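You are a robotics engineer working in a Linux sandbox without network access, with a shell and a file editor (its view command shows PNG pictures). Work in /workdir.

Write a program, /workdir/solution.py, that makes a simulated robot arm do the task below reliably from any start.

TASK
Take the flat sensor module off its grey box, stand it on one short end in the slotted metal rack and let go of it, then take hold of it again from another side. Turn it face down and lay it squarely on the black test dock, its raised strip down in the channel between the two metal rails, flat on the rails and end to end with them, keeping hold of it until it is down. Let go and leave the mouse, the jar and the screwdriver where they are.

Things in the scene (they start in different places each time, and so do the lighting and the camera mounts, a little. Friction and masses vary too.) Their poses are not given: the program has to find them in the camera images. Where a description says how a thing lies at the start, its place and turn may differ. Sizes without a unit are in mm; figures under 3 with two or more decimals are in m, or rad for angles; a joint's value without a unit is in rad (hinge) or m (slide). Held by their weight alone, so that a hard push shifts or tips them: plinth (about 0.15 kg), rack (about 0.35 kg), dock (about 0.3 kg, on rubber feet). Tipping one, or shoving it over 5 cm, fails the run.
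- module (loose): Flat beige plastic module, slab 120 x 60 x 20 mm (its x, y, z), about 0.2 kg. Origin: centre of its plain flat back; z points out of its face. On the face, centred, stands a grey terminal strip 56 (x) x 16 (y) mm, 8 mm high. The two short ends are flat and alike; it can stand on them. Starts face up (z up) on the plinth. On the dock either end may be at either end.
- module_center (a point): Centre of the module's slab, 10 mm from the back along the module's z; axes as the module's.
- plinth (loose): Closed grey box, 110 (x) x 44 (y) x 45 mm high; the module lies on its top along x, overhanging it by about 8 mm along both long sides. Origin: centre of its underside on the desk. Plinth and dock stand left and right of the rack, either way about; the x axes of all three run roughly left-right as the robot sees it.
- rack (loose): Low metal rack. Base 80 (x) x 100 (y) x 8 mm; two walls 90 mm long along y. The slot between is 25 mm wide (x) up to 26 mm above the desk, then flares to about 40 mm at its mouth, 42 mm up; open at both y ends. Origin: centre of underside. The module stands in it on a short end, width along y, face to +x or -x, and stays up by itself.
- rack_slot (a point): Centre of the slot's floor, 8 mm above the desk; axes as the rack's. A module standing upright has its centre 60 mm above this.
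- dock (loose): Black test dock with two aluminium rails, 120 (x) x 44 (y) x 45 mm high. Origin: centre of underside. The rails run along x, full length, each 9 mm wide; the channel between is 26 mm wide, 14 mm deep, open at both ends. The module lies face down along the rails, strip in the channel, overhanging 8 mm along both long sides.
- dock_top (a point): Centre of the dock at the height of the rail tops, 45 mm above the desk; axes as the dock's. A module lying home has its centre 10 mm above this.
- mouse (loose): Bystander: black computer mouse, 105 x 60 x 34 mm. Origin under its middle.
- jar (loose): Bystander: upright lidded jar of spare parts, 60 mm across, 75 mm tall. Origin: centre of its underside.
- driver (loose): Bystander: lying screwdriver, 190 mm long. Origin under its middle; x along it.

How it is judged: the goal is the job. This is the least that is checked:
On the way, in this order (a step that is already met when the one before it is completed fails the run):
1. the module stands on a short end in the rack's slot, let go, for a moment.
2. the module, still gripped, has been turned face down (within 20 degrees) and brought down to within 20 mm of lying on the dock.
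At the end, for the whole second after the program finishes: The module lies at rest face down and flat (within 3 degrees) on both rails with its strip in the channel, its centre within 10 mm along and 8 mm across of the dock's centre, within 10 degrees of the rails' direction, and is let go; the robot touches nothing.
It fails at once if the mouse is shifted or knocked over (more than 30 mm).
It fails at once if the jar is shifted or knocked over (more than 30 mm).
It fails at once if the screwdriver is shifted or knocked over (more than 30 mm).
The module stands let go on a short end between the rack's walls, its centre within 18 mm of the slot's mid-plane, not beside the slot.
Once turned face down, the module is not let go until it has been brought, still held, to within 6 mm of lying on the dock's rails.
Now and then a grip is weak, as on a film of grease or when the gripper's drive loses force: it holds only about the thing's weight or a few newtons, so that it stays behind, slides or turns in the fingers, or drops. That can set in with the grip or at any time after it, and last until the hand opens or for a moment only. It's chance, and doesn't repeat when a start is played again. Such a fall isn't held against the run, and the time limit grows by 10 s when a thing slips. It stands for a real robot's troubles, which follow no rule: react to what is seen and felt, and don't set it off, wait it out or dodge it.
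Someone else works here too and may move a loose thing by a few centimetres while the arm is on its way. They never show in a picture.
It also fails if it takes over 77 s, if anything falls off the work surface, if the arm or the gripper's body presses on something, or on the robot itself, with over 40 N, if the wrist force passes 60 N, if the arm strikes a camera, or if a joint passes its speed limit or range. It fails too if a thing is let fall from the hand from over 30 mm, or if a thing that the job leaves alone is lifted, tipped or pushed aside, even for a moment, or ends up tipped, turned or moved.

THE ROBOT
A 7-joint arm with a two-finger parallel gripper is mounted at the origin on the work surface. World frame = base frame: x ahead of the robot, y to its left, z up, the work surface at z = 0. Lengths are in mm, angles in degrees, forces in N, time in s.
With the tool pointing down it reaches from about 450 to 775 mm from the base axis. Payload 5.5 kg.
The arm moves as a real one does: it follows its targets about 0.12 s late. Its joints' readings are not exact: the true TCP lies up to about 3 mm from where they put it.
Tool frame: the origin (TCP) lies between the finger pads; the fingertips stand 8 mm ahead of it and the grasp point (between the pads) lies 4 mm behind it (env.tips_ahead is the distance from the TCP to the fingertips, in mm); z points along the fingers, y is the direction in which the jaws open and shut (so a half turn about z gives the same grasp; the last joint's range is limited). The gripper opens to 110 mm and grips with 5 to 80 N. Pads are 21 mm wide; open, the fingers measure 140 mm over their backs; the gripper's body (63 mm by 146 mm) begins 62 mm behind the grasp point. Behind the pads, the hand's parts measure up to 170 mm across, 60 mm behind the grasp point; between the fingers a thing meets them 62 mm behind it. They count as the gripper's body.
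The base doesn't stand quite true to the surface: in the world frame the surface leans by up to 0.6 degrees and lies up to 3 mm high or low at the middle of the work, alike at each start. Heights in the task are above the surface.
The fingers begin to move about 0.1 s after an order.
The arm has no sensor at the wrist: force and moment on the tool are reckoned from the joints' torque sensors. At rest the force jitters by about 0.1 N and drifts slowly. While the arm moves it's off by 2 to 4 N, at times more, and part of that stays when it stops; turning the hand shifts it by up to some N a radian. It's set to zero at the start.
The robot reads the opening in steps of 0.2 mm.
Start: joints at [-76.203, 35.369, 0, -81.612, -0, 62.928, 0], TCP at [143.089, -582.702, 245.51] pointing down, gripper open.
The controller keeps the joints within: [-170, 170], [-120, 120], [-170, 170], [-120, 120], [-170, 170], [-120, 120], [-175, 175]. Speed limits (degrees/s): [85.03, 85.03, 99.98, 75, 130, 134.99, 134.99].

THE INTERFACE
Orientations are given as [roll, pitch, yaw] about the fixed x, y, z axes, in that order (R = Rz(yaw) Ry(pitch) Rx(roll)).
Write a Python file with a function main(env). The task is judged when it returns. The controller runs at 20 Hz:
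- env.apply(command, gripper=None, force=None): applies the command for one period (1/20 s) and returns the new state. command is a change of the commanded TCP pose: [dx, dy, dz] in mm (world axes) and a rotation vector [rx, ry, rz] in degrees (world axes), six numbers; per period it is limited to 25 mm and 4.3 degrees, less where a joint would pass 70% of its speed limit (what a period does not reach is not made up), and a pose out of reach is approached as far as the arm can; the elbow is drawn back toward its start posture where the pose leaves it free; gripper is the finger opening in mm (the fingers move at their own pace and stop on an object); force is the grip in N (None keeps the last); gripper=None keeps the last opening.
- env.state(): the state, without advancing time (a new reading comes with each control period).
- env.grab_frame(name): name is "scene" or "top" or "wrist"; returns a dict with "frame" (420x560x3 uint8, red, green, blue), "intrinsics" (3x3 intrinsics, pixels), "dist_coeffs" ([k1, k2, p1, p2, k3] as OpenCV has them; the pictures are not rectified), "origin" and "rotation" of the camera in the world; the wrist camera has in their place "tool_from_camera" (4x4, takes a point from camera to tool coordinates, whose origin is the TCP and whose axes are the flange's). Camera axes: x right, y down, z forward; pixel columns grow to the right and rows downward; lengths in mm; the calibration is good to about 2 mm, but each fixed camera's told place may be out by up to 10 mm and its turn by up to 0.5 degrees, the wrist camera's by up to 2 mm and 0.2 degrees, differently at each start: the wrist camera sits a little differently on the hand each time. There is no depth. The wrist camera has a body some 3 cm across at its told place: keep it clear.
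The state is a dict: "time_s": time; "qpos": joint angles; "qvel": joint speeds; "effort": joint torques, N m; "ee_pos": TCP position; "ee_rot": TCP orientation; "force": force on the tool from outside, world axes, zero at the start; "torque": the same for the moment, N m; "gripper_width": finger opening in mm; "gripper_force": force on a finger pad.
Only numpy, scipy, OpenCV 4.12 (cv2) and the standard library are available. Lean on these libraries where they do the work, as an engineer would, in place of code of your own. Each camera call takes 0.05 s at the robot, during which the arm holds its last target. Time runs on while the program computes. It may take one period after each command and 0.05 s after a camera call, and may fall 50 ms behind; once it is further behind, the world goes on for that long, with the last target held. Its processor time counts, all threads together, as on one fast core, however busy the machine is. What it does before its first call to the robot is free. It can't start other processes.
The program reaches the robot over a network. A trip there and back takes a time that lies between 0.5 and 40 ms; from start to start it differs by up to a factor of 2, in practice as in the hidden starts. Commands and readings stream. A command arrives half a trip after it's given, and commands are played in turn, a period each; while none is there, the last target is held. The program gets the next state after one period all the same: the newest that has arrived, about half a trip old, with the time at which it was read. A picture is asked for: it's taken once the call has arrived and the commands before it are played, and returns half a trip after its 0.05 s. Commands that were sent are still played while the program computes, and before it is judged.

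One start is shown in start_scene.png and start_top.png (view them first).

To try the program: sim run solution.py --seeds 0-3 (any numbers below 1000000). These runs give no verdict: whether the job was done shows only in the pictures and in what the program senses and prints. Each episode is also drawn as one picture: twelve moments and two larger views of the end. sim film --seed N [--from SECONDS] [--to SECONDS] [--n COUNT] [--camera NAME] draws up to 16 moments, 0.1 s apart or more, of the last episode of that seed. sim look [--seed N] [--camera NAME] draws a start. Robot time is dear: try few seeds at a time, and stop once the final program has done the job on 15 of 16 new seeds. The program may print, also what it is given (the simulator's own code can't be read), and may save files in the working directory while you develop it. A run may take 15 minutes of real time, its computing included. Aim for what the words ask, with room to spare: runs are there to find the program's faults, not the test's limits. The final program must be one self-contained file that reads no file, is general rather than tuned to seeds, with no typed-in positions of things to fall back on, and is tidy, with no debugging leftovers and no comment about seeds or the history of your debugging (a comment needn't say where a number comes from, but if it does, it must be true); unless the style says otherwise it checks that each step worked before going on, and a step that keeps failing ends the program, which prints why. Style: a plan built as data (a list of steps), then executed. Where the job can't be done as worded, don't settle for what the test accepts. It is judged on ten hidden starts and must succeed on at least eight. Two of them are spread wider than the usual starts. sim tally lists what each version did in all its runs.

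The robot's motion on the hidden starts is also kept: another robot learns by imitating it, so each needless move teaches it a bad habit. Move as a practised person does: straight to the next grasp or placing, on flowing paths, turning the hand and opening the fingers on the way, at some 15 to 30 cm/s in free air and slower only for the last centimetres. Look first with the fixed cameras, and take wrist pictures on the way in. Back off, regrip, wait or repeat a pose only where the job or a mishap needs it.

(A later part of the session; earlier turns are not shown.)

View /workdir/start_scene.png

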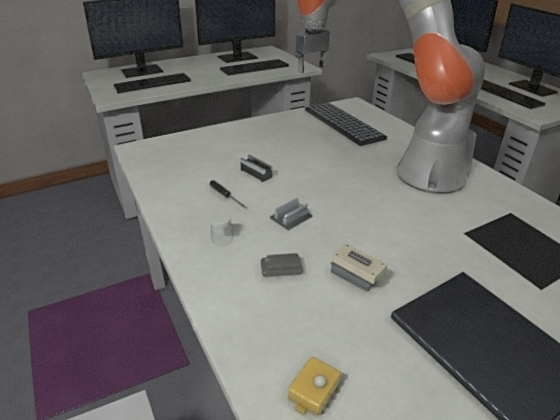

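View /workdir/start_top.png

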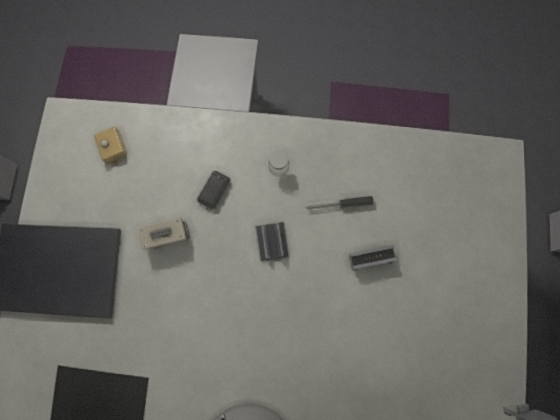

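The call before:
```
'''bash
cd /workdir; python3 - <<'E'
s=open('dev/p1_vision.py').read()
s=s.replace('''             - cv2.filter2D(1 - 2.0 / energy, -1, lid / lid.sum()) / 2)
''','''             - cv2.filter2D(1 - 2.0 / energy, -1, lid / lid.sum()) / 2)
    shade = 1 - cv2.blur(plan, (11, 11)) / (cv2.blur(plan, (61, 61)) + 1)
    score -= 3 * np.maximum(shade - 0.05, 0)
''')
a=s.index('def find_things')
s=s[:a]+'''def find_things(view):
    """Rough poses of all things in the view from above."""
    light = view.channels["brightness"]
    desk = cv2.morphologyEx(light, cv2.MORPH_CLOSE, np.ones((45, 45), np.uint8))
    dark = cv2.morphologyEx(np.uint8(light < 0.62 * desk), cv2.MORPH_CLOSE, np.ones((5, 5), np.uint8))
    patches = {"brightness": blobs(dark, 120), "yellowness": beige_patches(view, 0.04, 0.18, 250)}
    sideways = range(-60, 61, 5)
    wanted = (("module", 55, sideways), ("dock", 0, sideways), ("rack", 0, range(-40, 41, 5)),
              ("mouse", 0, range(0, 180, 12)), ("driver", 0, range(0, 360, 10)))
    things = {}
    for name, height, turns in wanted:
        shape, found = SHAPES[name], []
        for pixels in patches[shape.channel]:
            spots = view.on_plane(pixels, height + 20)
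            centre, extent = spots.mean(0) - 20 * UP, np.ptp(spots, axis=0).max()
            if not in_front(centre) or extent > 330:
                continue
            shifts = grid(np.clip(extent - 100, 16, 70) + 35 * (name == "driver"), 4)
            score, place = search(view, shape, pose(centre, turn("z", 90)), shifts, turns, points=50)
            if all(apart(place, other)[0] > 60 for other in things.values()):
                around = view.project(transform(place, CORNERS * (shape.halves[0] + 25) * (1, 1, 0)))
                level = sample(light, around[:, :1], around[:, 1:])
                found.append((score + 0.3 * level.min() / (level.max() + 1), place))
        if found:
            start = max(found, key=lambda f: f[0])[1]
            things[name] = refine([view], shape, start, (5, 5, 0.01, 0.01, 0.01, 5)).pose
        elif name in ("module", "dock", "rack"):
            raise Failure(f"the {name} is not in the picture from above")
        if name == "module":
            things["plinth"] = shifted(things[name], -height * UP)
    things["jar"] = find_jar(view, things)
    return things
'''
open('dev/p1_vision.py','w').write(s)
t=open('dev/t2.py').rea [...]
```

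View /workdir/dev/m.png

```text
412
00 0.05s c=3.5 [539. 186.] | 40 x0 tw247 b0,140 st0.3 11ms | -50 x0 tw281 b25,0 st0.2 4ms | 50 x0 tw281 b0,0 st0.2 2ms | 40 x0 tw98 b25,0 st0.2 4ms
01 0.04s c=4.0 [ 565. -230.] | -40 x0 tw130 b0,300 st0.8 14ms | -50 x0 tw264 b25,0 st0.4 4ms | 40 x0 tw264 b0,0 st0.2 2ms | -50 x0 tw267 b0,0 st0.2 2ms
02 0.04s c=3.5 [555. 267.] | 40 x0 tw255 b0,70 st0.1 4ms | 50 x0 tw92 b25,0 st0.0 3ms | -50 x0 tw92 b0,0 st0.2 2ms | 40 x0 tw76 b0,0 st0.2 2ms
03 0.05s c=3.8 [ 413. -242.] | -40 x0 tw79 b0,140 st0.4 8ms | -50 x0 tw265 b25,0 st0.4 3ms | 50 x0 tw265 b0,0 st0.1 2ms | 40 x0 tw72 b25,0 st0.1 3ms
04 0.02s c=3.5 [698. 227.] | 50 x0 tw253 b0,0 st0.0 1ms | 40 x0 tw80 b25,0 st0.0 3ms | -50 x0 tw80 b0,0 st0.2 1ms | -40 x0 tw249 b25,0 st0.2 3ms
05 0.05s c=4.0 [ 404. -290.] | 40 x0 tw266 b0,0 st0.5 1ms | 50 x0 tw86 b25,0 st0.5 3ms | -50 x0 tw86 b0,0 st0.1 2ms | 40 x0 tw69 b25,0 st0.1 4ms
06 0.04s c=6.0 [620. 220.] | 30 x0 tw244 b0,70 st0.0 5ms | 60 x0 tw71 b25,0 st1.2 3ms | -40 x0 tw71 b0,0 st1.6 36ms | 50 x0 tw80 b25,0 st0.6 4ms
07 0.04s c=3.8 [ 506. -311.] | -50 x0 tw63 b0,0 st0.0 1ms | 40 x0 tw73 b25,0 st0.0 3ms | -50 x0 tw73 b0,0 st0.5 2ms | 40 x0 tw94 b0,0 st0.5 2ms
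08 0.04s c=3.5 [631. 193.] | 50 x0 tw258 b0,0 st0.0 1ms | 40 x0 tw76 b25,0 st0.0 3ms | -50 x0 tw76 b0,0 st0.3 2ms | -40 x0 tw261 b25,0 st0.3 4ms
09 0.04s c=3.4 [ 612. -294.] | 50 x0 tw259 b0,0 st0.4 1ms | 40 x0 tw73 b25,0 st0.0 3ms | -50 x0 tw73 b0,0 st0.0 2ms | -40 x0 tw287 b25,0 st0.0 4ms
10 0.05s c=4.4 [544. 159.] | 30 x15 tw226 b0,220 st1.2 15ms | 60 x15 tw89 b25,0 st0.5 3ms | -50 x0 tw89 b0,0 st0.1 2ms | -40 x0 tw280 b25,0 st0.1 4ms
11 0.04s c=4.8 [480. 151.] | -40 x0 tw66 b50,70 st0.6 7ms | 50 x0 tw90 b0,0 st0.6 2ms | -40 x0 tw90 b85,0 st0.5 8ms | -50 x0 tw249 b25,0 st0.4 3ms
12 0.04s c=3.4 [ 553. -388.] | -50 x0 tw89 b0,0 st0.0 1ms | 40 x0 tw74 b25,0 st0.0 3ms | -50 x0 tw74 b0,0 st0.2 2ms | -40 x0 tw252 b25,0 st0.2 3ms
13 0.05s c=3.8 [ 486. -336.] | 50 x15 tw261 b0,0 st0.2 1ms | -40 x15 tw254 b0,0 st0.2 2ms | 50 x0 tw254 b0,0 st0.0 2ms | 40 x0 tw68 b25,0 st0.0 4ms
14 0.05s c=3.6 [ 507. -177.] | 50 x0 tw269 b0,0 st0.3 1ms | 40 x0 tw91 b25,0 st0.3 4ms | -50 x0 tw91 b0,0 st0.0 2ms | -40 x0 tw275 b25,0 st0.0 3ms
15 0.04s c=4.0 [512. 228.] | 30 x0 tw233 b0,300 st1.1 19ms | 60 x0 tw89 b25,0 st0.4 3ms | -50 x0 tw89 b0,0 st0.1 2ms | -40 x0 tw261 b25,0 st0.1 3ms
16 0.03s c=5.0 [ 420. -162.] | 50 x15 tw280 b0,0 st0.7 1ms | 40 x15 tw70 b25,0 st0.7 4ms | -40 x0 tw70 b0,0 st0.1 2ms | -50 x0 tw276 b25,0 st0.0 4ms
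17 0.04s c=3.6 [614. 256.] | 50 x0 tw265 b0,0 st0.0 1ms | 40 x0 tw73 b25,0 st0.0 3ms | -50 x0 tw73 b0,0 st0.3 2ms | 40 x0 tw91 b0,0 st0.3 2ms
18 0.05s c=3.4 [ 669. -301.] | -50 x0 tw76 b0,0 st0.0 1ms | 40 x0 tw100 b25,0 st0.0 4ms | -50 x0 tw100 b0,0 st0.2 2ms | -40 x0 tw269 b25,0 st0.2 4ms
19 0.05s c=3.4 [ 562. -221.] | -50 x0 tw81 b0,0 st0.2 1ms | -40 x0 tw265 b25,0 st0.0 4ms | 50 x0 tw265 b0,0 st0.0 2ms | 40 x0 tw89 b25,0 st0.0 4ms
20 0.04s c=3.4 [ 563. -235.] | -40 x0 tw111 b0,70 st0.2 4ms | 50 x0 tw81 b25,0 st0.0 4ms | -50 x0 tw81 b0,0 st0.2 2ms | 40 x0 tw107 b0,0 st0.2 2ms
21 0.04s c=4.0 [553. 237.] | 40 x0 tw234 b0,300 st0.8 16ms | 50 x0 tw106 b25,0 st0.3 3ms | -40 x0 tw106 b0,0 st0.3 2ms | -50 x0 tw254 b25,0 st0.4 3ms
22 0.05s c=3.7 [ 548. -234.] | -40 x0 tw118 b0,220 st0.5 11ms | 50 x0 tw100 b25,0 st0.2 3ms | -40 x0 tw100 b0,0 st0.2 2ms | 50 x0 tw71 b25,0 st0.2 3ms
23 0.05s c=3.7 [508. 174.] | 40 x0 tw246 b0,219 st1.0 11ms | -50 x0 tw252 b25,0 st0.5 4ms | 50 x0 tw252 b0,0 st0.0 2ms | 40 x0 tw75 b25,0 st0.0 4ms
24 0.05s c=3.7 [ 471. -225.] | -40 x0 tw73 b0,0 st0.4 1ms | 50 x0 tw101 b25,0 st0.1 3ms | -40 x0 tw101 b0,0 st0.2 2ms | 50 x0 tw69 b25,0 st0.2 4ms
25 0.05s c=4.1 [569. 101.] | 40 x0 tw232 b0,220 st0.5 10ms | 50 x0 tw83 b25,0 st0.2 4ms | -40 x15 tw83 b0,0 st0.0 2ms | -50 x15 tw281 b50,0 st0.0 6ms
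26 0.04s c=4.6 [586. 307.] | 30 x0 tw291 b0,0 st0.0 1ms | -60 x0 tw282 b25,0 st0.5 3ms | 50 x0 tw282 b0,0 st0.8 35ms | 40 x0 tw73 b25,0 st0.6 3ms
27 0.05s c=3.4 [ 662. -311.] | 50 x0 tw240 b0,0 st0.0 1ms | -40 x0 tw279 b0,0 st0.0 2ms | 50 x0 tw279 b0,0 st0.0 2ms | -40 x0 tw254 b0,0 st0.0 2ms
28 0.04s c=4.1 [509. 165.] | 30 x0 tw239 b0,219 st1.0 15ms | 60 x0 tw98 b25,0 st0.5 3ms | -50 x0 tw98 b0,0 st0.0 2ms | -40 x0 tw285 b25,0 st0.0 3ms
29 0.04s c=3.9 [452. 129.] | -40 x0 tw84 b130,140 st0.5 14ms | -50 x0 tw286 b50,0 st0.5 5ms | 50 x0 tw286 b0,0 st0.0 2ms | 40 x0 tw85 b25,0 st0.0 4ms
30 0.05s c=5.2 [440. 206.] | -30 x0 tw79 b85,140 st0.5 12ms | -60 x0 tw281 b25,0 st0.7 3ms | 40 x0 tw281 b0,0 st1.0 39ms | 50 x0 tw72 b50,0 st0.5 6ms
31 0.05s c=3.7 [ 445. -311.] | -40 x0 tw91 b0,140 st0.4 7ms | -50 x0 tw282 b25,0 st0.3 3ms | 50 x0 tw282 b0,0 st0.3 2ms | 40 x0 tw81 b25,0 st0.3 4ms
32 0.04s c=3.5 [ 600. -208.] | -40 x0 tw106 b50,0 st0.5 3ms | -50 x0 tw273 b25,0 st0.0 4ms | 50 x0 tw273 b0,0 st0.2 2ms | 40 x0 tw96 b25,0 st0.2 3ms
33 0.05s c=3.7 [ 549. -236.] | -40 x15 tw94 b50,0 st0.5 3ms | -50 x15 tw254 b25,0 st0.0 4ms | 50 x0 tw254 b25,0 st0.0 4ms | 40 x0 tw88 b25,0 st0.0 4ms
34 0.05s c=3.8 [430. 241.] | 40 x0 tw279 b85,70 st0.5 8ms | -50 x0 tw276 b25,0 st0.4 4ms | 50 x0 tw276 b0,0 st0.3 2ms | 40 x0 tw103 b25,0 st0.3 4ms
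35 0.03s c=6.4 [ 375. -261.] | 40 x0 tw117 b0,0 st0.0 1ms | -50 x0 tw105 b25,0 st0.2 4ms | 50 x0 tw285 b130,0 st0.2 43ms | 40 x0 tw105 b25,0 st0.2 4ms
36 0.04s c=3.9 [606. 231.] | 40 x0 tw248 b0,70 st0.0 5ms | 50 x0 tw92 b25,0 st0.0 3ms | -40 x0 tw92 b0,0 st0.4 2ms | 50 x0 tw102 b0,0 st0.4 2ms
37 0.05s c=3.6 [ 438. -333.] | -40 x0 tw94 b0,140 st0.6 6ms | -50 x0 tw261 b25,0 st0.3 3ms | 50 x0 tw261 b0,0 st0.1 2ms | 40 x0 tw72 b25,0 st0.1 4ms
38 0.05s c=3.4 [457. 232.] | 40 x0 tw295 b0,0 st0.2 1ms | 50 x0 tw95 b25,0 st0.2 3ms | -50 x0 tw95 b0,0 st0.0 2ms | -40 x0 tw267 b25,0 st0.0 4ms
39 0.03s c=4.3 [ 420. -217.] | 40 x0 tw278 b0,0 st0.6 1ms | 50 x0 tw79 b25,0 st0.6 3ms | -50 x0 tw79 b0,0 st0.2 2ms | 40 x0 tw77 b25,0 st0.2 4ms
40 0.05s c=3.8 [ 480. -311.] | 40 x0 tw229 b0,0 st0.0 1ms | 50 x0 tw92 b25,0 st0.0 3ms | -40 x0 tw92 b0,0 st0.3 2ms | 50 x0 tw80 b25,0 st0.3 4ms
41 0.05s c=3.5 [493. 287.] | 40 x0 tw285 b25,0 st0.5 2ms | 50 x0 tw82 b25,0 st0.0 3ms | -50 x0 tw82 b0,0 st0.3 2ms | 40 x0 tw92 b25,0 st0.3 4ms
42 0.05s c=3.6 [571. 195.] | 40 x0 tw250 b0,70 st0.0 5ms | -50 x0 tw271 b25,0 st0.0 4ms | 50 x0 tw271 b0,0 st0.3 2ms | -40 x0 tw278 b25,0 st0.3 4ms
43 0.05s c=3.6 [541. 228.] | 40 x0 tw263 b50,0 st0.5 3ms | 50 x0 tw80 b25,0 st0.0 3ms | -50 x0 tw80 b0,0 st0.3 2ms | -40 x0 tw258 b25,0 st0.3 4ms
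44 0.05s c=3.6 [460. 183.] | 40 x0 tw271 b0,70 st0.3 3ms | -50 x0 tw285 b25,0 st0.3 3ms | 50 x0 tw285 b0,0 st0.0 2ms | 40 x0 tw83 b25,0 st0.0 4ms
45 0.04s c=3.9 [442. 250.] | 40 x0 tw271 b0,140 st0.5 8ms | -50 x0 tw273 b25,0 st0.3 2ms | 40 x0 tw273 b0,0 st0.2 1ms | -50 x0 tw270 b0,0 st0.2 1ms
46 0.04s c=3.5 [592. 253.] | 40 x0 tw254 b0,70 st0.0 4ms | -50 x0 tw279 b25,0 st0.0 3ms | 50 x0 tw279 b0,0 st0.3 2ms | -40 x0 tw280 b0,0 st0.3 2ms
47 0.04s c=3.4 [601. 254.] | 50 x0 tw255 b0,0 st0.4 1ms | 40 x0 tw92 b25,0 st0.0 3ms | -50 x0 tw92 b0,0 st0.0 2ms | 40 x0 tw104 b0,0 st0.0 2ms
```

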